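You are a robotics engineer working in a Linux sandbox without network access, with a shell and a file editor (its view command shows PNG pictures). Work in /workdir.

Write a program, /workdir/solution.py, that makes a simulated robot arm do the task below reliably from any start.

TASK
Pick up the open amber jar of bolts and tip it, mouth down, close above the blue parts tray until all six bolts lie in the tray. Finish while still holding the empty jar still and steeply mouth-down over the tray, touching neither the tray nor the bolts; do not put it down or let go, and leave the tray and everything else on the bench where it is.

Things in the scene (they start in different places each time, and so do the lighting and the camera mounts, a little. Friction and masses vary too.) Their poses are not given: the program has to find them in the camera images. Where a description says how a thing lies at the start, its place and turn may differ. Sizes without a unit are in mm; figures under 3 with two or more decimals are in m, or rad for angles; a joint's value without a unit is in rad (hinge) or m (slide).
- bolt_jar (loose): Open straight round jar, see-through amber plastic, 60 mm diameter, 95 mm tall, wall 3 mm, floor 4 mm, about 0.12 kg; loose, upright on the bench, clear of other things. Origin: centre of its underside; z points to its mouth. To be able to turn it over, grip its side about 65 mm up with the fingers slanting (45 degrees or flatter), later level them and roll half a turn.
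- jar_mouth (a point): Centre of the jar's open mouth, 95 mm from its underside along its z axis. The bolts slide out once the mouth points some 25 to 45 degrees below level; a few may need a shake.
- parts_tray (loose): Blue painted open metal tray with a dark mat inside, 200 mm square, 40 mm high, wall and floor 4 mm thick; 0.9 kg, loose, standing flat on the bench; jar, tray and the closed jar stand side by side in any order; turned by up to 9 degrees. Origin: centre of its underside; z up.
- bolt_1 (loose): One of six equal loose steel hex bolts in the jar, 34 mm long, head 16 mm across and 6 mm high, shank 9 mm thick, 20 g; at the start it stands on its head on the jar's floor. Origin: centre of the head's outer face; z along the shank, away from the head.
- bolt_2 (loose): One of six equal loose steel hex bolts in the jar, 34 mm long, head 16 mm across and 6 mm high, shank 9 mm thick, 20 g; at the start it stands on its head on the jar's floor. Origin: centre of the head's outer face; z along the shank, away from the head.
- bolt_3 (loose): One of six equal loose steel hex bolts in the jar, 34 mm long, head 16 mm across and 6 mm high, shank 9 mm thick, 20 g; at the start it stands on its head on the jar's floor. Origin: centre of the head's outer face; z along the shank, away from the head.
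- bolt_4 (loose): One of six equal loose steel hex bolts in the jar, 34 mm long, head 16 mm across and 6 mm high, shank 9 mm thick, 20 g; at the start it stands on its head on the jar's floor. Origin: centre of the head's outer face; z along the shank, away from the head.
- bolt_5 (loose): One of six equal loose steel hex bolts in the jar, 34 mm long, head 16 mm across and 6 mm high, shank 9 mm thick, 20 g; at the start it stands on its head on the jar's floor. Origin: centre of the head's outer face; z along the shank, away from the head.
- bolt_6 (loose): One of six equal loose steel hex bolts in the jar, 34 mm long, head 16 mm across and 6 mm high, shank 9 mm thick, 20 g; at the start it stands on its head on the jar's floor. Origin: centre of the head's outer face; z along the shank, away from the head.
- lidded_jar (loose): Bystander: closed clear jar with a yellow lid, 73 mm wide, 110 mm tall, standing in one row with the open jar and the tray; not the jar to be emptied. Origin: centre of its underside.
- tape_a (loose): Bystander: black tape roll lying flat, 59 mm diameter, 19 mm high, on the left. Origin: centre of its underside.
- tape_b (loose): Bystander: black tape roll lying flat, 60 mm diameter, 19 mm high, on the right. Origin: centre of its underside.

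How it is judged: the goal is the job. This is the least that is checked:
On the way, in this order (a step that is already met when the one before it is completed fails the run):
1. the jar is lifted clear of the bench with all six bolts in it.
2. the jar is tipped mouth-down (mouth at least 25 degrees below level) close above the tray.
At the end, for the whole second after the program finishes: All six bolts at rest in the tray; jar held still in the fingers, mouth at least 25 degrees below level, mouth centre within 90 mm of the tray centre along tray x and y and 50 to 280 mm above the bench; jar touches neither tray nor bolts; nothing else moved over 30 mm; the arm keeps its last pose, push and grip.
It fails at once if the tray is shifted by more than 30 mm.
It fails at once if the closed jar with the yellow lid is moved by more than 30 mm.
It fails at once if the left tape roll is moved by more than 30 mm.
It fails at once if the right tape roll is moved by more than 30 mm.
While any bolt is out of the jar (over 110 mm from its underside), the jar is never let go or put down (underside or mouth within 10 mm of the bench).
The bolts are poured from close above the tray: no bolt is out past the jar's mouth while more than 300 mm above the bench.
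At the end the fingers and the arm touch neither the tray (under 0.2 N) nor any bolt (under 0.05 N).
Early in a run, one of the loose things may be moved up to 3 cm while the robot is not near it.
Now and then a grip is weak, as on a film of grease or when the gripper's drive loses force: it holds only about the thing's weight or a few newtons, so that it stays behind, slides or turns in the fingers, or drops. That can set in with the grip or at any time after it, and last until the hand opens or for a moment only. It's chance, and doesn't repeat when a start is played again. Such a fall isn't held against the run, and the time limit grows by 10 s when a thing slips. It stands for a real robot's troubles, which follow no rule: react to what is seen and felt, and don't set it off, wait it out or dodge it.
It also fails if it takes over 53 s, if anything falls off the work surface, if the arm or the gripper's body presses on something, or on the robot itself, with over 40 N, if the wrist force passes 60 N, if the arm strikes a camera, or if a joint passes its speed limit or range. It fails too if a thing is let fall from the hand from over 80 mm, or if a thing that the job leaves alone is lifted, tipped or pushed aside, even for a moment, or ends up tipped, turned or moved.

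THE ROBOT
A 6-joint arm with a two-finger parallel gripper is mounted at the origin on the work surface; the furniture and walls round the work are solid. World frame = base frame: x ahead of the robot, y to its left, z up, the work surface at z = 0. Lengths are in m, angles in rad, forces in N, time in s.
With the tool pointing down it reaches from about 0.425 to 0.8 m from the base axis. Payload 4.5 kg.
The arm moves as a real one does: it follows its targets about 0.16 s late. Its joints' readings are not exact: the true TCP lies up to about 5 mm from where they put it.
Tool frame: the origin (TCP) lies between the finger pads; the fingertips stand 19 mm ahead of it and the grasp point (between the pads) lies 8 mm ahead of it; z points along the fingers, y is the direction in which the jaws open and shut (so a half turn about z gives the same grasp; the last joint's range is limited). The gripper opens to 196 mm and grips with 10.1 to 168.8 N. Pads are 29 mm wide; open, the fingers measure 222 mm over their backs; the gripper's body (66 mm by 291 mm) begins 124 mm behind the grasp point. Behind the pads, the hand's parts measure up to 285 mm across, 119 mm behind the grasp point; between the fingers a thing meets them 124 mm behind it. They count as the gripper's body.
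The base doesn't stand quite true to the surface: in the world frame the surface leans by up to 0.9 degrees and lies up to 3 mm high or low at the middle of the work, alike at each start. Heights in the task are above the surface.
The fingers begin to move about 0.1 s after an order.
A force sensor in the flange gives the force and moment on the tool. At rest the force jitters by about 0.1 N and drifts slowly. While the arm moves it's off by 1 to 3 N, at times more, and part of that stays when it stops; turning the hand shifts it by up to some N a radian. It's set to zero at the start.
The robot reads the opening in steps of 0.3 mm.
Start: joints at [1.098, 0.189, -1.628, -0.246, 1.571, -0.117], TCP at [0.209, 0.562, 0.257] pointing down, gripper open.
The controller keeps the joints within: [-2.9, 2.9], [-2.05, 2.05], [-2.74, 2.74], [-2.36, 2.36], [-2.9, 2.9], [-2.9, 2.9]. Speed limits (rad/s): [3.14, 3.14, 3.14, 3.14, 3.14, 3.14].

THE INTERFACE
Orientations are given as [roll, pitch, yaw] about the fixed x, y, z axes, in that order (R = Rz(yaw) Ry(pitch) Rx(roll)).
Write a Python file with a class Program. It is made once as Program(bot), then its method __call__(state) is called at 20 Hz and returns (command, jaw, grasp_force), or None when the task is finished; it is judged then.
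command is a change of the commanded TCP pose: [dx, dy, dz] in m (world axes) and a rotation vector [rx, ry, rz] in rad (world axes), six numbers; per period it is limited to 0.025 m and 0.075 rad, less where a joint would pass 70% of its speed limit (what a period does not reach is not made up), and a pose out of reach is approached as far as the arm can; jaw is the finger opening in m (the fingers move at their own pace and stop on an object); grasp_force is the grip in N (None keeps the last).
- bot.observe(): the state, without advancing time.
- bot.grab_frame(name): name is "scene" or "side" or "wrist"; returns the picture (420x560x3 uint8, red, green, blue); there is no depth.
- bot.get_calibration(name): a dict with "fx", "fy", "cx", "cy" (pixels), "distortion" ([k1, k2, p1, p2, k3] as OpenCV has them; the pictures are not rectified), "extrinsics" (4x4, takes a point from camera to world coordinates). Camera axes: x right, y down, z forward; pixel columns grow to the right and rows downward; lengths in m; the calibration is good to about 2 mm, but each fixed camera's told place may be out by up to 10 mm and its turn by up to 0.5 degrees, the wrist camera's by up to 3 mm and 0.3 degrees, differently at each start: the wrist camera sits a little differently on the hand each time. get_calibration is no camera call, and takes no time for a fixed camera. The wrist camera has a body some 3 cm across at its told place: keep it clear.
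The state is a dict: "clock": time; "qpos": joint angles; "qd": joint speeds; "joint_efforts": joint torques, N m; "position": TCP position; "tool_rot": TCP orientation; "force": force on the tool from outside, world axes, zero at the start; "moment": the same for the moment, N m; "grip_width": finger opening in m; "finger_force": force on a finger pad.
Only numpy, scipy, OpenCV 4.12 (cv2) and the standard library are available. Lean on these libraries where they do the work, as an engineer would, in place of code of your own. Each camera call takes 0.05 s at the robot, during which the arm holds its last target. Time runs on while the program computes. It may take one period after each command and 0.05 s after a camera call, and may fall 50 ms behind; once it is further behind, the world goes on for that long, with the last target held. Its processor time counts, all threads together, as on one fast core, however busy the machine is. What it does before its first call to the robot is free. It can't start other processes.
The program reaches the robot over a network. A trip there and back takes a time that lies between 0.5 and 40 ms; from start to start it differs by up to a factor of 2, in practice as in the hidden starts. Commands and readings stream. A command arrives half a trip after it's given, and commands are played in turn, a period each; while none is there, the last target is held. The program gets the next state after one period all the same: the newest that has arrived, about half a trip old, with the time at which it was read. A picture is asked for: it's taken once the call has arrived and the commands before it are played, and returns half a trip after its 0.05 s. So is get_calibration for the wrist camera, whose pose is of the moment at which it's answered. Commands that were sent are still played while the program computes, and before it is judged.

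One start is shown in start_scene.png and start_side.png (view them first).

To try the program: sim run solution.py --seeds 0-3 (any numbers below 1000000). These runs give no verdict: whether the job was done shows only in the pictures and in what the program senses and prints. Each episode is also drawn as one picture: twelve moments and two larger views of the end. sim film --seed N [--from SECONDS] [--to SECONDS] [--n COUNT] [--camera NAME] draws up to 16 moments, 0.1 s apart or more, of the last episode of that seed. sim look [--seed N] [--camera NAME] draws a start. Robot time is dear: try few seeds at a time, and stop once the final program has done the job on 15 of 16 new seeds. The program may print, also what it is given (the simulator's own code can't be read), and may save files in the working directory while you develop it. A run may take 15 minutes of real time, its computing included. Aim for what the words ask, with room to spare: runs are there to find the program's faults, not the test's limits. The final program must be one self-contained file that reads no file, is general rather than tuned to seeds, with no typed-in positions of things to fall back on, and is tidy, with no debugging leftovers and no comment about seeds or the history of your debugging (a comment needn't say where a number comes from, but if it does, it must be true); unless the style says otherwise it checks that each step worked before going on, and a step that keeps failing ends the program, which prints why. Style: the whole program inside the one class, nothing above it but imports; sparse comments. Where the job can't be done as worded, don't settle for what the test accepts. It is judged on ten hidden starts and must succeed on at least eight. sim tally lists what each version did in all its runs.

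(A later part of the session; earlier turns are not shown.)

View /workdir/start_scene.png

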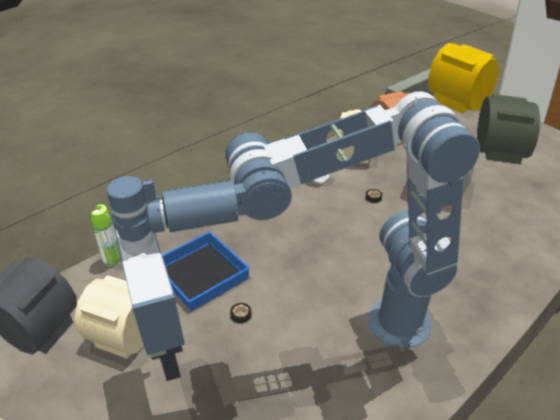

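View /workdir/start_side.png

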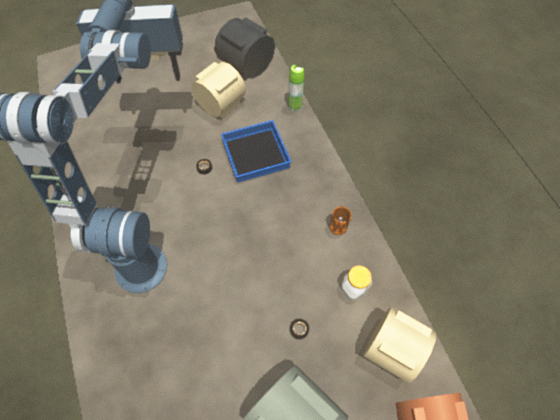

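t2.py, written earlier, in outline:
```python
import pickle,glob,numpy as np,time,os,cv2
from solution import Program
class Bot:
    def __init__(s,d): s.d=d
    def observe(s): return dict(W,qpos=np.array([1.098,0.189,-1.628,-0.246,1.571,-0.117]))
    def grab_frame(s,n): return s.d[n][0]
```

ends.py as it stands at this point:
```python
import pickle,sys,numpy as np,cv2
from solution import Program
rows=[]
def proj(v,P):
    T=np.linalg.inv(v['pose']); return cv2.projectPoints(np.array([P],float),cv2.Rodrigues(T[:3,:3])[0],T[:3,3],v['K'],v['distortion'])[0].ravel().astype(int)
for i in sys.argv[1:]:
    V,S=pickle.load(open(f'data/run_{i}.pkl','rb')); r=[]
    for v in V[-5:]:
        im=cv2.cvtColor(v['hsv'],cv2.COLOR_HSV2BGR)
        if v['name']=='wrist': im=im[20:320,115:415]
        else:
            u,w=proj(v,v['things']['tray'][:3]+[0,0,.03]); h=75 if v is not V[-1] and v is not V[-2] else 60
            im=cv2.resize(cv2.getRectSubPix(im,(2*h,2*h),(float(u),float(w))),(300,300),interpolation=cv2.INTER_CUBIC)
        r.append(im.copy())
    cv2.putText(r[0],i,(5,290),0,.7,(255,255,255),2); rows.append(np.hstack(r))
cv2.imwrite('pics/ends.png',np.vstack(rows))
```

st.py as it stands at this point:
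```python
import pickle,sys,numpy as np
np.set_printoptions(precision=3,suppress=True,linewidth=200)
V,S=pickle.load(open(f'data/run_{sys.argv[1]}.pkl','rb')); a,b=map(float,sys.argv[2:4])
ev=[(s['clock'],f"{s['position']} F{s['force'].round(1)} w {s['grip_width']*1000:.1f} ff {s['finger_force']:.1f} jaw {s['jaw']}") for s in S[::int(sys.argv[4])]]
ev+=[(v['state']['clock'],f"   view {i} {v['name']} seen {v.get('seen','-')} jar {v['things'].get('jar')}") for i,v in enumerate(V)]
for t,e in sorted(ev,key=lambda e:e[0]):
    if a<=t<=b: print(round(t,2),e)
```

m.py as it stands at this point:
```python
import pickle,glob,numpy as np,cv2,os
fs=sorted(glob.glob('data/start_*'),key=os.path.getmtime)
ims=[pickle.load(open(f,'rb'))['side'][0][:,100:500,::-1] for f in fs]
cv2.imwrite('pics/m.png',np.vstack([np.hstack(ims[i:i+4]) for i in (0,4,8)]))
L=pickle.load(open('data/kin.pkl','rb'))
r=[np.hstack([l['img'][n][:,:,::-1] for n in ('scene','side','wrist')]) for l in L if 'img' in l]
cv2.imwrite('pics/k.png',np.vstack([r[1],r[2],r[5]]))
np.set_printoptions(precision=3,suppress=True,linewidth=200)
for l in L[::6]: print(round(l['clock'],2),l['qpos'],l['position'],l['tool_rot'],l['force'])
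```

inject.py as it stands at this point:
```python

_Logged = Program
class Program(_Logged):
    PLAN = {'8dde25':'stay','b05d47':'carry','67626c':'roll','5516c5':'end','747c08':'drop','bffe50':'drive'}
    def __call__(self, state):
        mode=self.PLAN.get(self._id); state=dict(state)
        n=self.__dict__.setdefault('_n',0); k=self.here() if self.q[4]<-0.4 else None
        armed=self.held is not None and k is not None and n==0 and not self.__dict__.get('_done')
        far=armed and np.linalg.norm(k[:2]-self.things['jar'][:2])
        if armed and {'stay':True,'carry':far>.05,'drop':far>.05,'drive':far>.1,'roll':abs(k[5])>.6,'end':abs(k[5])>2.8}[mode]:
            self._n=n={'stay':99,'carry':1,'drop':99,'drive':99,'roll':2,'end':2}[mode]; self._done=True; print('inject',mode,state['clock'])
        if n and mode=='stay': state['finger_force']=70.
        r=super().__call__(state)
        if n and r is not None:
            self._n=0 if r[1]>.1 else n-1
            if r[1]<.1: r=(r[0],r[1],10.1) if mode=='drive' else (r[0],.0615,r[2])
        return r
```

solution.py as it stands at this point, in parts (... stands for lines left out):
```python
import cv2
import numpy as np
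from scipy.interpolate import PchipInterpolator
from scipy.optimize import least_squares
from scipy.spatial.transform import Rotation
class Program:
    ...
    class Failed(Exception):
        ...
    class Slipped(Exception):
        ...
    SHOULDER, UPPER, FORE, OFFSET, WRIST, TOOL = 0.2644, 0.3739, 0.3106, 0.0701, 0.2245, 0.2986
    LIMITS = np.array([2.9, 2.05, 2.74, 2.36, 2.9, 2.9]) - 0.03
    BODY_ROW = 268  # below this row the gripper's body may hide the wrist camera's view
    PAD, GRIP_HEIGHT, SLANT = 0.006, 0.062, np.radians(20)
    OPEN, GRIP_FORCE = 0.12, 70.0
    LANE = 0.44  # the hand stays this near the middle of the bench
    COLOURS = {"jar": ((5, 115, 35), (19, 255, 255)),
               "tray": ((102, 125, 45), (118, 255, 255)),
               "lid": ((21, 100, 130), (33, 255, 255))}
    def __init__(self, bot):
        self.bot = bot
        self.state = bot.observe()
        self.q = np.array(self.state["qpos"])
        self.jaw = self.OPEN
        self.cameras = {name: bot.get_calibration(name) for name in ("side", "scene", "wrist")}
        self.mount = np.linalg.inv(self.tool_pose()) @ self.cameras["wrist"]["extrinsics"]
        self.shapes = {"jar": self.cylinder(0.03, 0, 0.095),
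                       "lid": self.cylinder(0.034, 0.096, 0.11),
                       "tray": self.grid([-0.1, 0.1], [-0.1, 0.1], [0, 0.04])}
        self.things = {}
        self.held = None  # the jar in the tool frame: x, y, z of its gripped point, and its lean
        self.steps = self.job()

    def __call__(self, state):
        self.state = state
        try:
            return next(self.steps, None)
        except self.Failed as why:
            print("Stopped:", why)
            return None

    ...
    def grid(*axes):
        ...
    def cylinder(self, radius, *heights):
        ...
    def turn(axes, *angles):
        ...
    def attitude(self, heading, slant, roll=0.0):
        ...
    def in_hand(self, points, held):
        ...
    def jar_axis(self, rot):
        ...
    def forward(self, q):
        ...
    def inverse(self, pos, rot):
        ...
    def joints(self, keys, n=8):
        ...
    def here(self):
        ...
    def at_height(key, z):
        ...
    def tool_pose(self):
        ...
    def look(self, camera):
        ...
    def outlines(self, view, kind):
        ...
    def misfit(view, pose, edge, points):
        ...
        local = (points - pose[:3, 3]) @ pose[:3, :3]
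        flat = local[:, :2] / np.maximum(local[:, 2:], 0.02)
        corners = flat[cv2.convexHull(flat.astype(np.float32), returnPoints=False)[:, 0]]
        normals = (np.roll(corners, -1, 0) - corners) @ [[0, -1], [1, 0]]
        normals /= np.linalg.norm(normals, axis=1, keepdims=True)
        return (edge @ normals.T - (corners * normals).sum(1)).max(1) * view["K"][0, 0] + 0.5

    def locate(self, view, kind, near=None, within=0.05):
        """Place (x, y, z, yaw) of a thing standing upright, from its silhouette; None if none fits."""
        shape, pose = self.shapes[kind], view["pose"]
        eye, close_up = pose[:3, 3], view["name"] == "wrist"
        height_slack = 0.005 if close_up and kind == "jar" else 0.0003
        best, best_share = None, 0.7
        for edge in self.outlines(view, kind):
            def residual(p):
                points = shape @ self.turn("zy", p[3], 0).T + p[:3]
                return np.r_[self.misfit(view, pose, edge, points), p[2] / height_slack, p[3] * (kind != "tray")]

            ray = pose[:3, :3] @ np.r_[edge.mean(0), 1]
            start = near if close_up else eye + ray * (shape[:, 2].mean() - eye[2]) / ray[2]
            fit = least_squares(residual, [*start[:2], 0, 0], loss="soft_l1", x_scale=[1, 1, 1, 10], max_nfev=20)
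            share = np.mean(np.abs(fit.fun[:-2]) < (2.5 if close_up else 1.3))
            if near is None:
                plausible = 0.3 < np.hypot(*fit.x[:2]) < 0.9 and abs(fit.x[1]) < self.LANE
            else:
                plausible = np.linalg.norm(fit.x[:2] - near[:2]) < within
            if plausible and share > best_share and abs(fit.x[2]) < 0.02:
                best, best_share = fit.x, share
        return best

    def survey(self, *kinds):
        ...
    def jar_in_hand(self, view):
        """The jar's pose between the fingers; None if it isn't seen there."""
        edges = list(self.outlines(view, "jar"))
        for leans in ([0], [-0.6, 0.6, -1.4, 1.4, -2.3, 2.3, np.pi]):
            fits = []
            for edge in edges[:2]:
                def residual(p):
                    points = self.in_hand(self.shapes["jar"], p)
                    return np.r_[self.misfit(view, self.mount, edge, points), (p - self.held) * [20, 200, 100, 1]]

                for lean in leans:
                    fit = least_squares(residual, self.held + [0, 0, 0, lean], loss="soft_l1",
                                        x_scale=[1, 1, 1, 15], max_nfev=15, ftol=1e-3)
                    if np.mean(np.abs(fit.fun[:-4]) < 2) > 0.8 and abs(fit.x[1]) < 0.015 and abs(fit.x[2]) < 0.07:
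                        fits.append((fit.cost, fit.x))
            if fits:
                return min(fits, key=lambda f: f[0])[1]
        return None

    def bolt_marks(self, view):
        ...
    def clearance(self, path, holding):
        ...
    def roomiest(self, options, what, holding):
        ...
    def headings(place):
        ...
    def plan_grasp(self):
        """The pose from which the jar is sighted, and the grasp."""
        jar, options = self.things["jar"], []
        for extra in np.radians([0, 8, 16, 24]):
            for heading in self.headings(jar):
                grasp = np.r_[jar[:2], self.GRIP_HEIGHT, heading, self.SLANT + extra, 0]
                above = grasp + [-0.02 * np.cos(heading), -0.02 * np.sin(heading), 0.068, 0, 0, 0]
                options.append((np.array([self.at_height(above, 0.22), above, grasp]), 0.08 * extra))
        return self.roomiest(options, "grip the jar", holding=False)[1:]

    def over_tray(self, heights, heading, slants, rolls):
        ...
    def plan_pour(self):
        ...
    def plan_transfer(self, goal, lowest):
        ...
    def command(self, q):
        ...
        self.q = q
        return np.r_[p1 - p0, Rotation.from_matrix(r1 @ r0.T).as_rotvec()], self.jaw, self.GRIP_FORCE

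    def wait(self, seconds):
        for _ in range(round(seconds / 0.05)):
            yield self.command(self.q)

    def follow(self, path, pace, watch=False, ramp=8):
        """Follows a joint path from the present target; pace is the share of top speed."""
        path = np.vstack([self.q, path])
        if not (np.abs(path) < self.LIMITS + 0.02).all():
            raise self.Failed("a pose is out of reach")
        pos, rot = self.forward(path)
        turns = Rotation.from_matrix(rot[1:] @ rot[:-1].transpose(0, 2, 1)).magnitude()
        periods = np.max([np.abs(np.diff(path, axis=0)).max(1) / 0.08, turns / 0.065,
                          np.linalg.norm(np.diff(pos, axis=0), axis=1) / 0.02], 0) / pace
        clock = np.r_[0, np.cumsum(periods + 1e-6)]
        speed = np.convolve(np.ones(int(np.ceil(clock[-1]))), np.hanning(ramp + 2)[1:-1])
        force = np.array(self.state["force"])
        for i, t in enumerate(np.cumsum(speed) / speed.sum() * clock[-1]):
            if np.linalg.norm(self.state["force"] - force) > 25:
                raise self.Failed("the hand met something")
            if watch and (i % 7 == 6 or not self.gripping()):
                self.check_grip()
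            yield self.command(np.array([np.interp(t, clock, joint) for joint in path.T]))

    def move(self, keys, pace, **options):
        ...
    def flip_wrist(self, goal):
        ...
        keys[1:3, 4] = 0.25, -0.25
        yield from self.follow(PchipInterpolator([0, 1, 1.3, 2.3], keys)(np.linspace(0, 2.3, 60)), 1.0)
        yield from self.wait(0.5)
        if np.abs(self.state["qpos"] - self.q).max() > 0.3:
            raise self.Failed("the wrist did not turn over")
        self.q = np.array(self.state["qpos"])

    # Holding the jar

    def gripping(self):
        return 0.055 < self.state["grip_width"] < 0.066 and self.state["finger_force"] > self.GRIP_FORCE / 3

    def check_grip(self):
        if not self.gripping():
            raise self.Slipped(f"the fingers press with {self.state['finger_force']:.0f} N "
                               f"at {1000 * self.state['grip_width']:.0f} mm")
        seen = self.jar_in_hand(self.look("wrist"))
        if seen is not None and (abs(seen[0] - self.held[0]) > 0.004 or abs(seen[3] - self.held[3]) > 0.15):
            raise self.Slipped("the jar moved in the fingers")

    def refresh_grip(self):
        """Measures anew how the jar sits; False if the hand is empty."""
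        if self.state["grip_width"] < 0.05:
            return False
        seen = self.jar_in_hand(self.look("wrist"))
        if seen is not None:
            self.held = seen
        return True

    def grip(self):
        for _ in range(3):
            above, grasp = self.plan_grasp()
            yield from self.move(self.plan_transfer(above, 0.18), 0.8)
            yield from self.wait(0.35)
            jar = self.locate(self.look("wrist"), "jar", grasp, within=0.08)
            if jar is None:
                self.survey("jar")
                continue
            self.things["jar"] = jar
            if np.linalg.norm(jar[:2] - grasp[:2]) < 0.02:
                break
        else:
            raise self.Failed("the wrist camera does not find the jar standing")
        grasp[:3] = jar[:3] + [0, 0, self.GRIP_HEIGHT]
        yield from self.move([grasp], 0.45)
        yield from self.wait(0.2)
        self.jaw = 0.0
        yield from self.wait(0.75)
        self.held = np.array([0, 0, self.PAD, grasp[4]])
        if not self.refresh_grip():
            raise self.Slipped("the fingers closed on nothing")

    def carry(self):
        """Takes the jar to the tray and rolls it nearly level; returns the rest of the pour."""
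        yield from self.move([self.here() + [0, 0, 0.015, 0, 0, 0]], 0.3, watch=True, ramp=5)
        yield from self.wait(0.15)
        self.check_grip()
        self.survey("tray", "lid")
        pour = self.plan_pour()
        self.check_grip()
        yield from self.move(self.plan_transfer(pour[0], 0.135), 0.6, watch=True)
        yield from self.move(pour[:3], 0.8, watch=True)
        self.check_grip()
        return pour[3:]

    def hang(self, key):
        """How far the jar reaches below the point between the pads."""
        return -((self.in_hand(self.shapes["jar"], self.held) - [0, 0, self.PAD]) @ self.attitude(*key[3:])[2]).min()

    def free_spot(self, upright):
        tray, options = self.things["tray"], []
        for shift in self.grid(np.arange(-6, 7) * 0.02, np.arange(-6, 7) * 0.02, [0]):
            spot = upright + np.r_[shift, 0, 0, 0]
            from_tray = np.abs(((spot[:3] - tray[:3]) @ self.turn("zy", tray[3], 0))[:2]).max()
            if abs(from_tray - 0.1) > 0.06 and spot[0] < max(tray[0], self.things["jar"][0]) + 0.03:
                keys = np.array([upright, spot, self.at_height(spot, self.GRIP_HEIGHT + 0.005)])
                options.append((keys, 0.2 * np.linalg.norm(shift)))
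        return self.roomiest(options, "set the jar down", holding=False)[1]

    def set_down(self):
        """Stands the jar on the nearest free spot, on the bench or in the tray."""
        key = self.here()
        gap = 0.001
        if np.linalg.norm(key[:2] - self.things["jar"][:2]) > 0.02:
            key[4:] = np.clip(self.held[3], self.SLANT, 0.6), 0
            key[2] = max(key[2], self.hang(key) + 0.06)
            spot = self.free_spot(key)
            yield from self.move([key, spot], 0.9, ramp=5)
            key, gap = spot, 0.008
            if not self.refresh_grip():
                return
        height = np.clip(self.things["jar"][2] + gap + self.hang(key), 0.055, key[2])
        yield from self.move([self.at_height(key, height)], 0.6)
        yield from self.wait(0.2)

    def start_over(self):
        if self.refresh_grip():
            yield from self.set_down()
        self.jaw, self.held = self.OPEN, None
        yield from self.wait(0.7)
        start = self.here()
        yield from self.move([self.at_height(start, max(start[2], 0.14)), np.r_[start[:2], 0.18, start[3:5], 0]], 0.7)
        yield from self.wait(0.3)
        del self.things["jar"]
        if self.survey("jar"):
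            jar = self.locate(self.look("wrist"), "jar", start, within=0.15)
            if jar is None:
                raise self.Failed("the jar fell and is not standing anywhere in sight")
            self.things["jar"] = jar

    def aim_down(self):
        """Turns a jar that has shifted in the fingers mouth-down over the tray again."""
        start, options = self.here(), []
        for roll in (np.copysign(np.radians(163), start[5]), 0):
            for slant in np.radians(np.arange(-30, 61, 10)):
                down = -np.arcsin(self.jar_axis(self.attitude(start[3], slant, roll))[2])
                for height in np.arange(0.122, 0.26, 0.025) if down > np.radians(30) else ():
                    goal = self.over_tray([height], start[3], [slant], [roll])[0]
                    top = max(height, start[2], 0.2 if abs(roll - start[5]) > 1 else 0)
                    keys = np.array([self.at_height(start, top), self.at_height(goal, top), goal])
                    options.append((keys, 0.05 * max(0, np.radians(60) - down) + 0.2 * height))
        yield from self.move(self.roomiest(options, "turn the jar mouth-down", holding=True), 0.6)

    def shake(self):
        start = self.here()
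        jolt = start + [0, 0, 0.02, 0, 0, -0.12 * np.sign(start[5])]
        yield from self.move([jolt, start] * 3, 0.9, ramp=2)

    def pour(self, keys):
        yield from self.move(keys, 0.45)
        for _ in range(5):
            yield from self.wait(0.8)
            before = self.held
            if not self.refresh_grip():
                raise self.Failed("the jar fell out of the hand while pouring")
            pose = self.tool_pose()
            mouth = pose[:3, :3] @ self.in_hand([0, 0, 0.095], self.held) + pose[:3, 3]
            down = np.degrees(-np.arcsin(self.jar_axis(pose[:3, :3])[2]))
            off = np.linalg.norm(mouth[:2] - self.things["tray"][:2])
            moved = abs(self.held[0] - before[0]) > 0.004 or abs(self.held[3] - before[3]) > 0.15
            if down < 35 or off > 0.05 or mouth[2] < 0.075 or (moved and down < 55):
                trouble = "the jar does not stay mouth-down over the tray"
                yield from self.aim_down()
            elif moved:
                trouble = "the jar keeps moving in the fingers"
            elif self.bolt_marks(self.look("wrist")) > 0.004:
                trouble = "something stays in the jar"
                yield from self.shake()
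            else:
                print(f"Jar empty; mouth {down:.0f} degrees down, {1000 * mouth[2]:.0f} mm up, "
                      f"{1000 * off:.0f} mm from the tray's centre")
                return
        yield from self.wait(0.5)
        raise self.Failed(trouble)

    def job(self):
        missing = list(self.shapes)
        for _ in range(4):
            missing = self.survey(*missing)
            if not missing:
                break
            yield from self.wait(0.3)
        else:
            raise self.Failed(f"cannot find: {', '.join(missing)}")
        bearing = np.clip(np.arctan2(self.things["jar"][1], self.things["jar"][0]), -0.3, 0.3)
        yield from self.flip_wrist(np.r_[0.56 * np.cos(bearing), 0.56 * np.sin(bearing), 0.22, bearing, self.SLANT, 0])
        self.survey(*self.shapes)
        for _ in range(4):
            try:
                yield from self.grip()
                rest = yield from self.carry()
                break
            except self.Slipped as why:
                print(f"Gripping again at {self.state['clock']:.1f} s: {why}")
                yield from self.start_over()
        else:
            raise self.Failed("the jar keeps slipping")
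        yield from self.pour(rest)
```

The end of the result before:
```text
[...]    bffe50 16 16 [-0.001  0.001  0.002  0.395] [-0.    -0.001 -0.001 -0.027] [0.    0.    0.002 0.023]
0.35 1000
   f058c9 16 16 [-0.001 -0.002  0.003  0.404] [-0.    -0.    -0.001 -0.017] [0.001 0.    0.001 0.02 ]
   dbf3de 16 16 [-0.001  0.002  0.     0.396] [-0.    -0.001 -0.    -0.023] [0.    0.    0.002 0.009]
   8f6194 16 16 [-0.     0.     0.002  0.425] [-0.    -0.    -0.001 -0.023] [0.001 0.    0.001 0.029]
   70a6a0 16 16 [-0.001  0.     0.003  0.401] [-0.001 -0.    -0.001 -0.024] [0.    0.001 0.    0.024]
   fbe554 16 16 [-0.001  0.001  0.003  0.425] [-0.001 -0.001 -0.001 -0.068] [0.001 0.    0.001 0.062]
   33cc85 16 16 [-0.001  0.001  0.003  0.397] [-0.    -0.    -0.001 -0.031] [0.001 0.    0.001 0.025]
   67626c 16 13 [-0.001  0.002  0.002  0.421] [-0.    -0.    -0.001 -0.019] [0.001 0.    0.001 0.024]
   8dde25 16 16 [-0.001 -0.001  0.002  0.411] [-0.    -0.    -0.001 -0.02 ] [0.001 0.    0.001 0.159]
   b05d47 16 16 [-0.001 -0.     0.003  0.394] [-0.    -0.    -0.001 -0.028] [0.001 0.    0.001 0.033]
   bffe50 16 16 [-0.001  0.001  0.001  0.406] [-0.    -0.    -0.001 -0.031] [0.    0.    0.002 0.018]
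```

```bash
cd /workdir; python3 - <<'E'
s=open('solution.py').read()
s=s.replace("[20, 200, 100, 1]","[20, 200, 200, 1]")
s=s.replace("return min(fits, key=lambda f: f[0])[1]","return min(fits, key=lambda f: f[0])[1] - [0, 0, 0, self.lean_error]")
s=s.replace("        self.steps = self.job()","        self.lean_error = 0.0\n        self.steps = self.job()")
s=s.replace('''    def follow(self, path, pace, watch=False, ramp=8):''','''    def follow(self, path, pace, watch=False, touch=False, ramp=8):''')
s=s.replace('''            if np.linalg.norm(self.state["force"] - force) > 25:
''','''            if touch and self.state["force"][2] - force[2] > 6:
                yield self.command(np.array(self.state["qpos"]))
                return
            if np.linalg.norm(self.state["force"] - force) > 25:
''')
s=s.replace("def locate(self, view, kind, near=None, within=0.05)","def locate(self, view, kind, near=None, within=0.06)")
s=s[:s.index("    # Holding the jar")]+'''    # Holding the jar

    def gripping(self):
        return 0.055 < self.state["grip_width"] < 0.066 and self.state["finger_force"] > 0.8 * self.GRIP_FORCE

    @staticmethod
    def shifted(held, before):
        return abs(held[0] - before[0]) > 0.004 or abs(held[3] - before[3]) > 0.18

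    def check_grip(self):
        if not self.gripping():
            raise self.Slipped(f"the fingers press with {self.state['finger_force']:.0f} N "
                               f"at {1000 * self.state['grip_width']:.0f} mm")
        seen = self.jar_in_hand(self.look("wrist"))
        if seen is not None and self.shifted(seen, self.held):
            raise self.Slipped("the jar moved in the fingers")

    def refresh_grip(self):
        """Measures anew how the jar sits; False if the hand is empty."""
        if self.state["grip_width"] < 0.05:
            return False
        seen = self.jar_in_hand(self.look("wrist"))
        if seen is not None:
            self.held = seen
        return True

    def hang(self, key):
        """How far the jar reaches below the point between the pads."""
        return -((self.in_hand(self.shapes["jar"], self.held) - [0, 0, self.PAD]) @ self.attitude(*key[3:])[2]).min()

    # The steps

    def reach(self):
        """Brings the open hand just above the jar and sights it from there."""
        for _ in range(3):
            above, self.grasp = self.plan_grasp()
            yield from self.move(self.plan_transfer(above, 0.18), 0.8)
            yield from self.wait(0.35)
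            jar = self.locate(self.look("wrist"), "jar", self.grasp, within=0.08)
            if jar is None:
                self.survey("jar")
                continue
            self.things["jar"] = jar
            if np.linalg.norm(jar[:2] - self.grasp[:2]) < 0.025:
                return
        raise self.Failed("the wrist camera does not find the jar standing")

    def grip(self):
        self.grasp[:3] = self.things["jar"][:3] + [0, 0, self.GRIP_HEIGHT]
        yield from self.move([self.grasp], 0.45)
        yield from self.wait(0.2)
        self.jaw = 0.0
        yield from self.wait(0.75)
        slant = self.grasp[4]
        self.held = np.array([0, 0, self.PAD, slant])
        if not self.refresh_grip():
            raise self.Slipped("the fingers closed on nothing")
        # The jar still stands upright, which calibrates the measure of its lean.
        correction = np.clip(self.held[3] - slant, -0.12, 0.12)
        self.lean_error += correction
        self.held[3] -= correction

    def carry(self):
        """Takes the jar to the tray and rolls it nearly level; returns the rest of the pour."""
        yield from self.move([self.grasp + [0, 0, 0.015, 0, 0, 0]], 0.3, watch=True, ramp=5)
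        yield from self.wait(0.15)
        self.check_grip()
        self.survey("tray", "lid")
        pour = self.plan_pour()
        self.check_grip()
        yield from self.move(self.plan_transfer(pour[0], 0.135), 0.6, watch=True)
        yield from self.move(pour[:3], 0.8, watch=True)
        self.check_grip()
        return pour[3:]

    def set_down(self):
        """Stands the jar on the nearest free spot, on the bench or in the tray."""
        key = self.here()
        if np.linalg.norm(key[:2] - self.grasp[:2]) > 0.02:
            key[4:] = np.clip(self.held[3], self.SLANT, 0.8), 0
            key[2] = max(key[2], self.hang(key) + 0.06)
            try:
                keys = self.plan_set_down(key)
            except self.Failed:
                yield from self.move([key], 0.9)
                keys = self.plan_transfer(self.at_height(self.grasp, key[2]), key[2])
            yield from self.move(keys, 0.9, ramp=5)
            key = keys[-1]
        if self.refresh_grip():
            floor = max(self.things["jar"][2] + self.hang(key), 0.057)
            if key[2] > floor + 0.025:
                yield from self.move([self.at_height(key, floor + 0.02)], 0.7, ramp=5)
            yield from self.wait(0.15)
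            yield from self.move([self.at_height(key, min(floor, key[2]))], 0.08, touch=True, ramp=3)
            yield from self.wait(0.15)

    def start_over(self):
        if self.refresh_grip():
            yield from self.set_down()
        self.jaw, self.held = self.OPEN, None
        yield from self.wait(0.6)
        start = self.here()
        if np.linalg.norm(start[:2] - self.grasp[:2]) < 0.02 and start[2] < 0.1:
            jar = self.locate(self.look("wrist"), "jar", start, within=0.02)
            if jar is not None:
                self.things["jar"] = jar
                return
        yield from self.move([self.at_height(start, max(start[2], 0.18)), np.r_[start[:2], 0.18, start[3:5], 0]], 0.7)
        yield from self.wait(0.3)
        del self.things["jar"]
        if self.survey("jar"):
            jar = self.locate(self.look("wrist"), "jar", start, within=0.15)
            if jar is None:
                raise self.Failed("the jar fell and is not standing anywhere in sight")
            self.things["jar"] = jar
        yield from self.reach()

    def shake(self):
        start = self.here()
        jolt = start + [0, 0, 0.02, 0, 0, -0.12 * np.sign(start[5])]
        yield from self.move([jolt, start] * 3, 0.9, ramp=2)

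    def pour(self, keys):
        yield from self.move(keys, 0.45)
        for _ in range(6):
            yield from self.wait(0.8)
            before = self.held
            if not self.refresh_grip():
                raise self.Failed("the jar fell out of the hand while pouring")
            pose = self.tool_pose()
            mouth = pose[:3, :3] @ self.in_hand([0, 0, 0.095], self.held) + pose[:3, 3]
            down = np.degrees(-np.arcsin(self.jar_axis(pose[:3, :3])[2]))
            off = np.linalg.norm(mouth[:2] - self.things["tray"][:2])
            moved = self.shifted(self.held, before)
            if down < (50 if moved else 35) or off > 0.05 or mouth[2] < 0.075:
                trouble = "the jar does not stay mouth-down over the tray"
                yield from self.move(self.plan_aim(), 0.6)
            elif moved:
                trouble = "the jar keeps moving in the fingers"
            elif self.bolt_marks(self.look("wrist")) > 0.004:
                trouble = "something stays in the jar"
                yield from self.shake()
            else:
                print(f"Jar empty; mouth {down:.0f} degrees down, {1000 * mouth[2]:.0f} mm up, "
                      f"{1000 * off:.0f} mm from the tray's centre")
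                return
        yield from self.wait(0.5)
        raise self.Failed(trouble)

    def job(self):
        missing = list(self.shapes)
        for _ in range(4):
            missing = self.survey(*missing)
            if not missing:
                break
            yield from self.wait(0.3)
        else:
            raise self.Failed(f"cannot find: {', '.join(missing)}")
        bearing = np.clip(np.arctan2(self.things["jar"][1], self.things["jar"][0]), -0.3, 0.3)
        yield from self.flip_wrist(np.r_[0.56 * np.cos(bearing), 0.56 * np.sin(bearing), 0.22, bearing, self.SLANT, 0])
        self.survey(*self.shapes)
        yield from self.reach()
        for _ in range(7):
            try:
                yield from self.grip()
                rest = yield from self.carry()
                break
            except self.Slipped as why:
                print(f"Poor grip at {self.state['clock']:.1f} s: {why}")
                yield from self.start_over()
        else:
            raise self.Failed("the jar keeps slipping")
        yield from self.pour(rest)
'''
s=s.replace("    # Motion\n",'''    def plan_set_down(self, upright):
        tray, options = self.things["tray"], []
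        for dx, dy, swing in self.grid(np.arange(-6, 7) * 0.02, np.arange(-6, 7) * 0.02, [0, -0.3, 0.3]):
            spot = upright + [dx, dy, 0, swing, 0, 0]
            from_wall = np.abs(((spot[:3] - tray[:3]) @ self.turn("zy", tray[3], 0))[:2]).max() - 0.1
            if abs(from_wall) > 0.06 and spot[0] < max(tray[0], self.grasp[0]) + 0.03:
                keys = np.array([upright, spot, self.at_height(spot, self.GRIP_HEIGHT + 0.005)])
                options.append((keys, 0.3 * np.hypot(dx, dy) + 0.02 * abs(swing)))
        options.sort(key=lambda option: option[1])
        return self.roomiest(options[:90], "set the jar down", holding=False)[:2]

    def plan_aim(self):
        """Turns a jar that has shifted in the fingers mouth-down over the tray again."""
        start, options = self.here(), []
        for roll in (np.copysign(np.radians(163), start[5]), 0):
            for slant in np.radians(np.arange(-30, 61, 10)):
                down = -np.arcsin(self.jar_axis(self.attitude(start[3], slant, roll))[2])
                lowest = max(0.122, self.hang(np.r_[start[:4], slant, roll]) + 0.075)
                for height in np.arange(lowest, 0.26, 0.02) if down > np.radians(30) else ():
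                    goal = self.over_tray(height, start[3], np.array([slant]), roll)[0]
                    top = max(height, start[2], 0.2 if abs(roll - start[5]) > 1 else 0)
                    keys = np.array([self.at_height(start, top), self.at_height(goal, top), goal])
                    options.append((keys, 0.05 * max(0, np.radians(60) - down) + 0.2 * height))
        return self.roomiest(options, "turn the jar mouth-down", holding=True)

    # Motion
''')
s=s.replace("        self.things = {}\n","        self.things = {}\n        self.grasp = None\n")
open('solution.py','w').write(s)
E
cat > t4.py <<'E'
from t2 import *
for f in sorted(glob.glob('data/start_*'),key=os.path.getmtime):
    p=Program(Bot(pickle.load(open(f,'rb')))); p.survey(*p.shapes); g=p.plan_grasp(); p.grasp=g[1]; p.held=np.array([0,0,p.PAD,g[1,4]])
    k=p.plan_pour(); p.q=p.joints([g[1]])[0]; tr=p.plan_transfer(k[0],.135); out=[]
    for key in (tr[0]*.7+tr[1]*.3,tr[0]*.4+tr[1]*.6,k[0],k[2]):
        key=key.copy(); key[4:]=.35,0; key[2]=max(key[2],.125); t=time.time()
        try: r=p.plan_set_down(key); out.append((round(float(np.linalg.norm(r[1,:2]-key[:2])),3),round(time.time()-t,2)))
        except p.Failed: out.append('X')
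    o2=[]
    for x,l in ((-.04,.35),(0,.7),(0,1.1),(0,1.6),(0,2.4),(0,3.1),(0,-.3),(0,-1.2),(0,-2.5)):
        p.q=p.joints([k[-1]])[0]; p.held=np.array([x,0,.006,l]); t=time.time()
        try: r=p.plan_aim()[-1]; o2.append(f"{r[2]:.2f}/{np.degrees(-np.arcsin(p.jar_axis(p.attitude(*r[3:]))[2])):.0f}")
        except p.Failed: o2.append('X')
    print(f[-10:-4],out,o2)
E
python3 t4.py
```

```text
dbf3de ['X', (0.045, 0.2), (0.0, 0.15), (0.02, 0.09)] ['0.16/64', '0.14/47', 'X', 'X', '0.12/48', '0.12/78', '0.14/74', '0.12/60', '0.12/63']
f058c9 [(0.0, 0.07), (0.02, 0.08), (0.0, 0.11), (0.045, 0.1)] ['0.16/64', '0.16/56', '0.22/45', 'X', '0.24/48', '0.12/58', '0.14/66', 'X', '0.12/83']
bffe50 [(0.04, 0.1), (0.1, 0.15), (0.0, 0.07), (0.063, 0.14)] ['0.16/64', '0.16/56', '0.22/45', 'X', '0.24/58', '0.12/58', '0.12/66', 'X', '0.12/83']
8f6194 [(0.0, 0.09), (0.089, 0.19), (0.0, 0.1), (0.063, 0.14)] ['0.16/64', '0.14/47', 'X', 'X', '0.24/58', '0.12/58', '0.12/70', '0.12/60', '0.12/83']
fbe554 [(0.08, 0.18), (0.04, 0.15), (0.0, 0.13), (0.072, 0.12)] ['0.16/64', '0.14/47', 'X', 'X', '0.24/58', '0.12/58', '0.12/70', '0.12/60', '0.12/83']
33cc85 [(0.02, 0.05), (0.102, 0.13), (0.0, 0.11), (0.04, 0.12)] ['0.16/64', '0.14/47', 'X', 'X', '0.12/48', '0.12/68', '0.14/70', '0.14/50', '0.12/73']
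70a6a0 [(0.072, 0.21), (0.082, 0.21), (0.0, 0.11), (0.04, 0.19)] ['0.16/64', '0.14/47', 'X', 'X', '0.24/58', '0.12/58', '0.14/70', '0.14/60', '0.12/83']
8dde25 [(0.063, 0.14), (0.06, 0.22), (0.0, 0.14), (0.04, 0.12)] ['0.16/64', '0.14/47', 'X', 'X', '0.24/58', '0.12/58', '0.14/63', '0.14/60', '0.12/87']
5516c5 [(0.04, 0.09), (0.12, 0.15), (0.0, 0.12), (0.028, 0.11)] ['0.16/64', '0.16/56', 'X', 'X', '0.12/48', '0.12/78', '0.14/70', '0.14/60', '0.12/73']
b05d47 [(0.04, 0.1), (0.122, 0.2), (0.0, 0.15), (0.04, 0.12)] ['0.16/64', '0.16/56', '0.18/36', 'X', '0.22/58', '0.12/58', '0.14/70', '0.14/60', '0.12/83']
67626c [(0.04, 0.07), (0.1, 0.11), (0.0, 0.17), (0.028, 0.12)] ['0.16/64', '0.16/56', '0.20/45', 'X', '0.12/48', '0.12/78', '0.14/70', '0.14/60', '0.12/73']
747c08 [(0.04, 0.11), (0.12, 0.22), (0.0, 0.13), (0.063, 0.15)] ['0.16/64', '0.14/47', 'X', 'X', '0.24/58', '0.12/58', '0.12/63', '0.12/60', '0.12/83']
```

```bash
cd /workdir; python3 - <<'E'
s=open('solution.py').read()
s=s.replace('''        key = self.here()
        if np.linalg.norm(key[:2] - self.grasp[:2]) > 0.02:''','''        key, gap = self.here(), 0.0
        if np.linalg.norm(key[:2] - self.grasp[:2]) > 0.02:''').replace("            key = keys[-1]\n","            key, gap = keys[-1], 0.007\n").replace('self.things["jar"][2] + self.hang(key), 0.057','self.things["jar"][2] + gap + self.hang(key), 0.057')
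open('solution.py','w').write(s)
s=open('inject.py').read()
s=s.replace("    def __call__","""    def bolt_marks(self,v):
        if self._id=='8dde25' and not self.__dict__.get('_sh'): self._sh=1; print('fake bolt'); return 1
        return super().bolt_marks(v)
    def __call__""").replace("'roll':2","'roll':99").replace("if mode=='drive'","if mode in('drive','roll')").replace("'roll':abs(k[5])>.6","'roll':abs(k[5])>1.3").replace("'747c08':'drop'","'747c08':'drive'")
open('inject.py','w').write(s)
E
cat solution.py tail.py inject.py > inj.py; sim run inj.py --seeds 7-10; python3 ends.py 8dde25 b05d47 67626c 5516c5
```

View /workdir/pics/ends.png

```text
seed 7: ran (26.77 s, 0.07 s of it while the program computed)
  peaks (forces smoothed over 0.04 s; joint_speed as a share of its limit): {'wrist_N': 5.48, 'joint_speed': 0.46}
  printed:
    id 8dde25
    Poor grip at 7.8 s: the fingers press with 29 N at 58 mm
    inject stay 8.1083
    fake bolt
    Jar empty; mouth 63 degrees down, 92 mm up, 14 mm from the tray's centre
    end at 21.9
seed 8: ran (34.88 s, 0.06 s of it while the program computed)
  peaks (forces smoothed over 0.04 s; joint_speed as a share of its limit): {'wrist_N': 6.36, 'joint_speed': 0.49}
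  printed:
    id b05d47
    Poor grip at 9.1 s: the fingers press with 3 N at 58 mm
    inject carry 13.5417
    Poor grip at 13.8 s: the fingers press with 0 N at 59 mm
    Jar empty; mouth 62 degrees down, 93 mm up, 14 mm from the tray's centre
    end at 30.0
seed 9: ran (22.44 s)
  peaks (forces smoothed over 0.04 s; joint_speed as a share of its limit): {'wrist_N': 7.92, 'joint_speed': 0.44}
  printed:
    id 67626c
    inject roll 12.8083
    Poor grip at 12.9 s: the fingers press with 10 N at 60 mm
    Stopped: no clear way to grip the jar
    end at 17.6
seed 10: ran (23.58 s, 0.05 s of it while the program computed)
  peaks (forces smoothed over 0.04 s; joint_speed as a share of its limit): {'wrist_N': 5.93, 'joint_speed': 0.46}
  printed:
    id 5516c5
    inject end 16.1583
    Jar empty; mouth 65 degrees down, 88 mm up, 14 mm from the tray's centre
    end at 18.8
seed 7 drawn, picture: /workdir/pics/film_32_7.png
seed 8 drawn, picture: /workdir/pics/film_32_8.png
seed 9 drawn, picture: /workdir/pics/film_32_9.png
seed 10 drawn, picture: /workdir/pics/film_32_10.png
4 run
```

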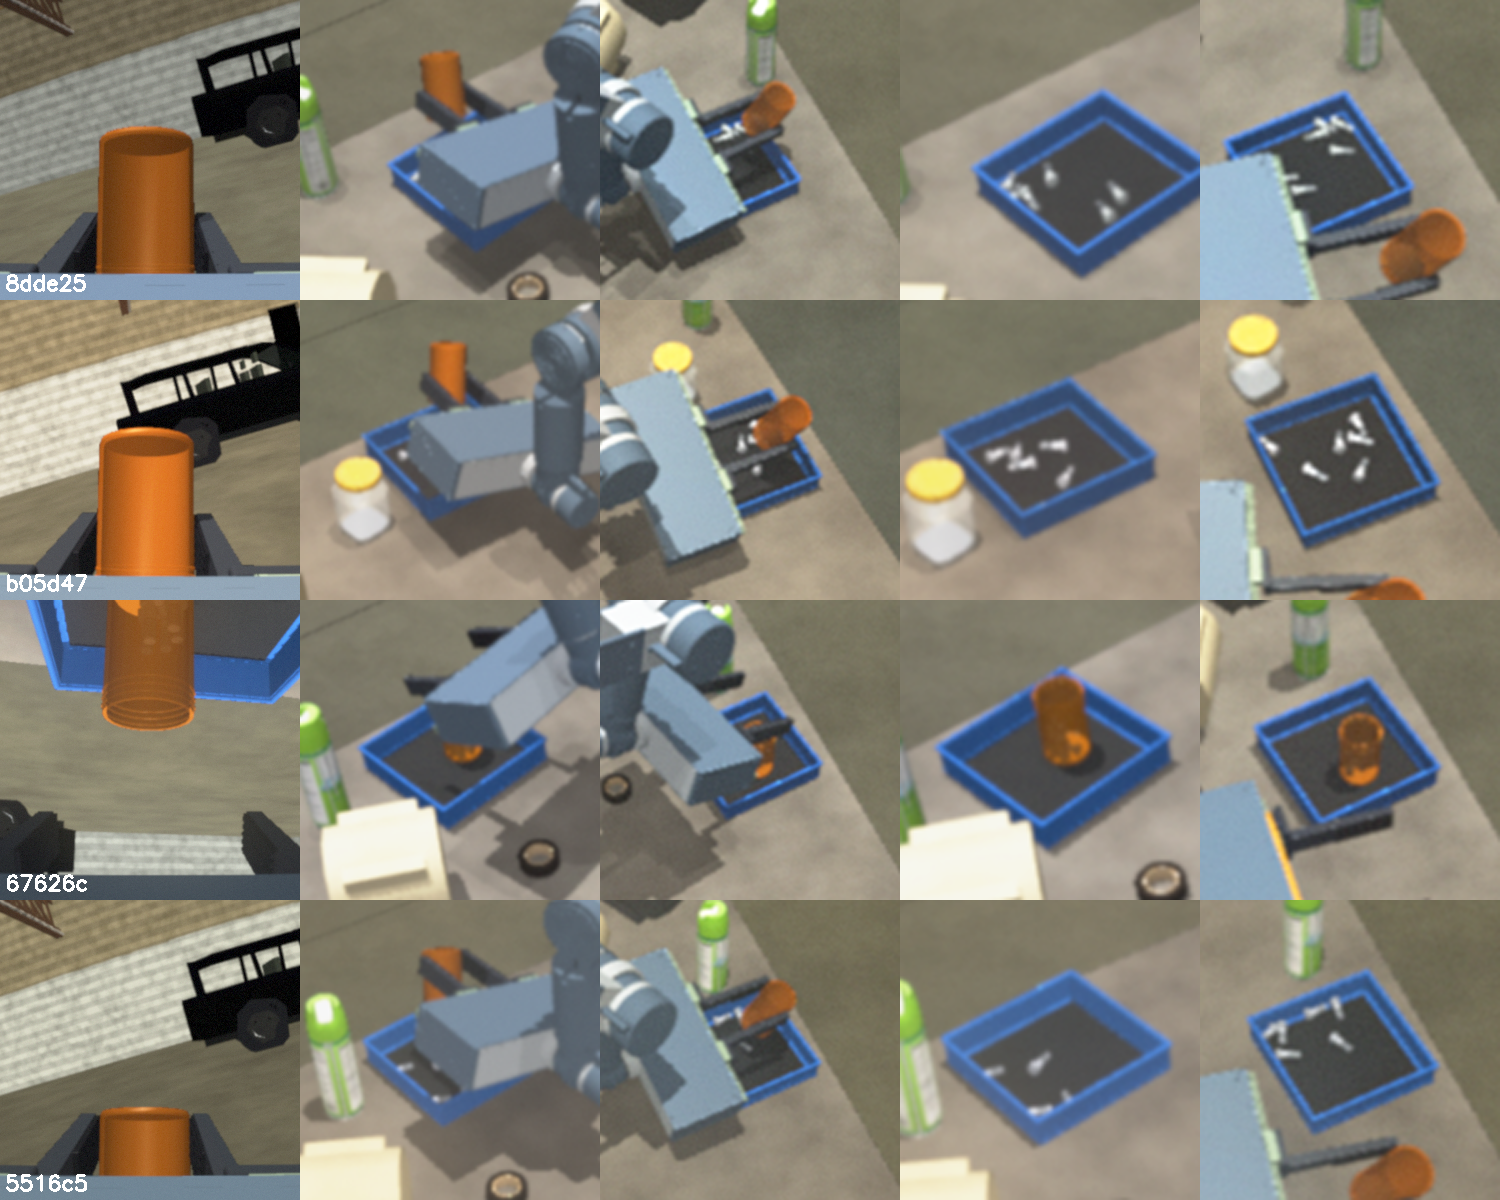

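```bash
cd /workdir; python3 - <<'E'
s=open('solution.py').read()
old=s[s.index("        for extra in np.radians([0, 8"):s.index('        return self.roomiest(options, "grip the jar"')]
new='''        for extra, lift, heading in self.grid(np.radians([0, 8, 16, 24]), [0, 0.009], self.headings(jar)):
            grasp = np.r_[jar[:2], self.GRIP_HEIGHT + lift, heading, self.SLANT + extra, 0]
            above = grasp + [-0.02 * np.cos(heading), -0.02 * np.sin(heading), 0.068, 0, 0, 0]
            options.append((np.array([self.at_height(above, 0.22), above, grasp]), 0.08 * extra + 1.5 * lift))
'''
s=s.replace(old,new)
s=s.replace('''        self.grasp[:3] = self.things["jar"][:3] + [0, 0, self.GRIP_HEIGHT]
        yield from self.move([self.grasp], 0.45)''','''        jar = self.things["jar"]
        self.grasp[:2] = jar[:2]
        yield from self.move([self.at_height(self.grasp, self.grasp[2] + jar[2])], 0.45)''')
s=s.replace("self.move([self.grasp + [0, 0, 0.015","self.move([self.here() + [0, 0, 0.015")
s=s.replace("self.held = np.array([0, 0, self.PAD, slant])","self.held = np.array([self.grasp[2] - self.GRIP_HEIGHT, 0, self.PAD, slant])")
open('solution.py','w').write(s)
E
python3 t3.py | tail -12; cat solution.py tail.py inject.py > inj.py; sim run inj.py --seeds 9; sim run inj.py --seeds 11;  python3 ends.py 67626c 747c08
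```

View /workdir/pics/ends.png

```text
no clear way to grip the jar {'jar': array([ 0.634, -0.229,  0.   ,  0.   ]), 'lid': array([ 0.508, -0.1  ,  0.   ,  0.   ]), 'tray': array([0.552, 0.28 , 0.   , 0.075])}
no clear way to grip the jar {'jar': array([0.709, 0.266, 0.   , 0.   ]), 'lid': array([0.614, 0.102, 0.   , 0.   ]), 'tray': array([ 0.599, -0.257,  0.   ,  0.02 ])}
no clear way to grip the jar {'jar': array([ 0.68, -0.24,  0.  ,  0.  ]), 'lid': array([ 0.534, -0.129,  0.   ,  0.   ]), 'tray': array([0.629, 0.292, 0.   , 0.02 ])}
[[ 0.008 20.    -2.683  0.006  0.122 -2.41  -2.251  0.135  0.011  0.203  0.204]
 [ 0.018 20.    -2.424  0.011  0.122 -2.264 -2.081  0.135  0.017  0.203  0.204]
 [ 0.028 20.    -1.711  0.016  0.122 -1.859 -1.738  0.135  0.027  0.203  0.204]
 [ 0.028 20.    -1.591  0.018  0.122 -1.623 -1.448  0.135  0.031  0.203  0.204]
 [ 0.028 20.    -1.553  0.022  0.122 -1.408 -1.232  0.17   0.031  0.203  0.204]
 [ 0.028 20.    -0.999  0.022  0.134 -1.123 -0.889  0.245  0.045  0.203  0.204]
 [ 0.028 36.    -0.467  0.039  0.23  -0.976 -0.706  0.245  0.063  0.203  0.204]]
seed 9: stopped at 53.00 s: out of time (53.0 s, 0.05 s of it while the program computed)
  peaks (forces smoothed over 0.04 s; joint_speed as a share of its limit): {'wrist_N': 7.92, 'joint_speed': 0.44}
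  printed:
    id 67626c
    inject roll 12.8083
    Poor grip at 12.9 s: the fingers press with 10 N at 60 mm
    Poor grip at 21.0 s: the jar moved in the fingers
    Poor grip at 27.2 s: the jar moved in the fingers
    Poor grip at 33.4 s: the jar moved in the fingers
    Poor grip at 39.5 s: the jar moved in the fingers
    Poor grip at 51.0 s: the jar moved in the fingers
seed 9 drawn, picture: /workdir/pics/film_33_9.png
1 run
seed 11: ran (34.82 s, 0.27 s of it while the program computed)
  peaks (forces smoothed over 0.04 s; joint_speed as a share of its limit): {'wrist_N': 5.01, 'joint_speed': 0.49}
  printed:
    id 747c08
    Poor grip at 8.1 s: the fingers press with 5 N at 58 mm
    inject drive 12.9917
    Poor grip at 13.0 s: the fingers press with 10 N at 58 mm
    Jar empty; mouth 64 degrees down, 91 mm up, 17 mm from the tray's centre
    end at 29.8
seed 11 drawn, picture: /workdir/pics/film_34_11.png
1 run
```

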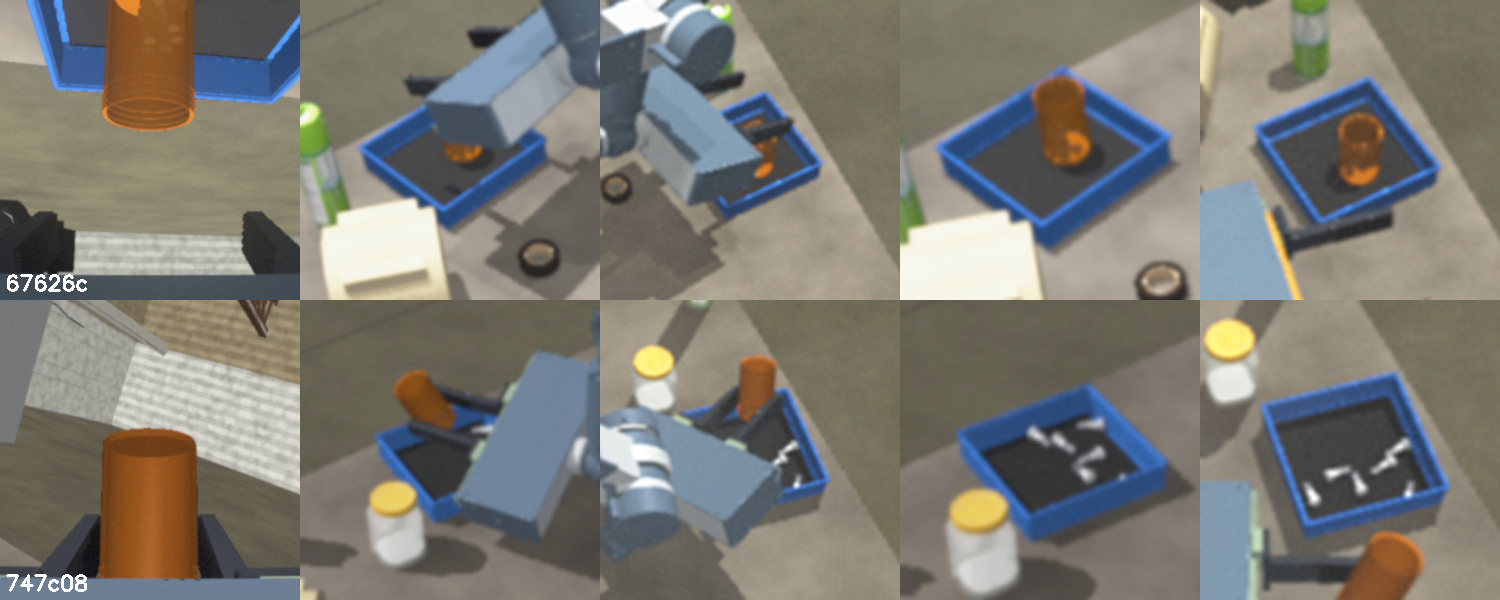

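```bash
cd /workdir; python3 - <<'E'
s=open('solution.py').read()
s=s.replace('''        seen = self.jar_in_hand(self.look("wrist"))
        if seen is not None and self.shifted(seen, self.held):
            raise''','''        seen = self.jar_in_hand(self.look("wrist"))
        # An upright jar cannot slide upward: if it seems to have, its base is hidden.
        if seen is not None and seen[0] > self.held[0] - 0.003 and self.shifted(seen, self.held):
            raise''')
old=s[s.index("        slant = self.grasp[4]\n"):s.index("    def carry(")]
new='''        self.held = np.array([self.grasp[2] - self.GRIP_HEIGHT, 0, self.PAD, self.grasp[4]])
        seen = self.jar_in_hand(self.look("wrist"))
        if seen is not None and not self.shifted(seen, self.held):
            # The jar still stands upright, which calibrates the measure of its lean.
            self.lean_error += seen[3] - self.held[3]
            self.held[:3] = seen[:3]
        self.check_grip()

'''
s=s.replace(old,new)
s=s.replace('''        self.check_grip()

    def carry(''','''
    def carry(''')
open('solution.py','w').write(s)
E
cat solution.py tail.py inject.py > inj.py; sim run inj.py --seeds 9;  python3 st.py 67626c 12.5 26 1000; python3 ends.py 67626c
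```

View /workdir/pics/ends.png

```text
seed 9: ran (34.13 s, 0.08 s of it while the program computed)
  peaks (forces smoothed over 0.04 s; joint_speed as a share of its limit): {'wrist_N': 8.0, 'joint_speed': 0.44}
  printed:
    id 67626c
    inject roll 12.8917
    Poor grip at 12.9 s: the fingers press with 10 N at 60 mm
    Jar empty; mouth 63 degrees down, 99 mm up, 14 mm from the tray's centre
    end at 29.1
seed 9 drawn, picture: /workdir/pics/film_35_9.png
1 run
12.71    view 19 wrist seen [-0.001  0.001 -0.001  0.357] jar [0.474 0.092 0.001 0.05 ]
12.94    view 20 wrist seen [-0.001  0.001 -0.002  0.396] jar [0.474 0.092 0.001 0.05 ]
14.47    view 21 wrist seen [-0.001  0.001 -0.001  0.391] jar [0.474 0.092 0.001 0.05 ]
17.65    view 22 side seen - jar None
17.65    view 23 scene seen - jar None
17.65    view 24 wrist seen - jar None
18.9    view 25 wrist seen - jar [0.642 0.275 0.005 0.102]
20.68    view 26 wrist seen [-0.008  0.001  0.003  0.31 ] jar [0.644 0.276 0.005 0.033]
21.07    view 27 wrist seen [-0.     0.002  0.007  0.202] jar [0.644 0.276 0.005 0.033]
21.35    view 28 wrist seen [0.008 0.002 0.005 0.373] jar [0.644 0.276 0.005 0.033]
21.35    view 29 side seen - jar [0.644 0.276 0.005 0.033]
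21.35    view 30 scene seen - jar [0.644 0.276 0.005 0.033]
21.35    view 31 wrist seen [0.008 0.002 0.005 0.372] jar [0.644 0.276 0.005 0.033]
21.98    view 32 wrist seen [0.008 0.002 0.005 0.359] jar [0.644 0.276 0.005 0.033]
22.41    view 33 wrist seen [0.007 0.002 0.003 0.373] jar [0.644 0.276 0.005 0.033]
22.84    view 34 wrist seen [0.007 0.002 0.002 0.376] jar [0.644 0.276 0.005 0.033]
23.27    view 35 wrist seen [0.007 0.002 0.001 0.377] jar [0.644 0.276 0.005 0.033]
23.71    view 36 wrist seen [0.007 0.002 0.003 0.33 ] jar [0.644 0.276 0.005 0.033]
24.14    view 37 wrist seen [0.007 0.001 0.002 0.371] jar [0.644 0.276 0.005 0.033]
24.57    view 38 wrist seen [ 0.008  0.002 -0.     0.407] jar [0.644 0.276 0.005 0.033]
24.75    view 39 wrist seen [ 0.008  0.002 -0.001  0.424] jar [0.644 0.276 0.005 0.033]
```

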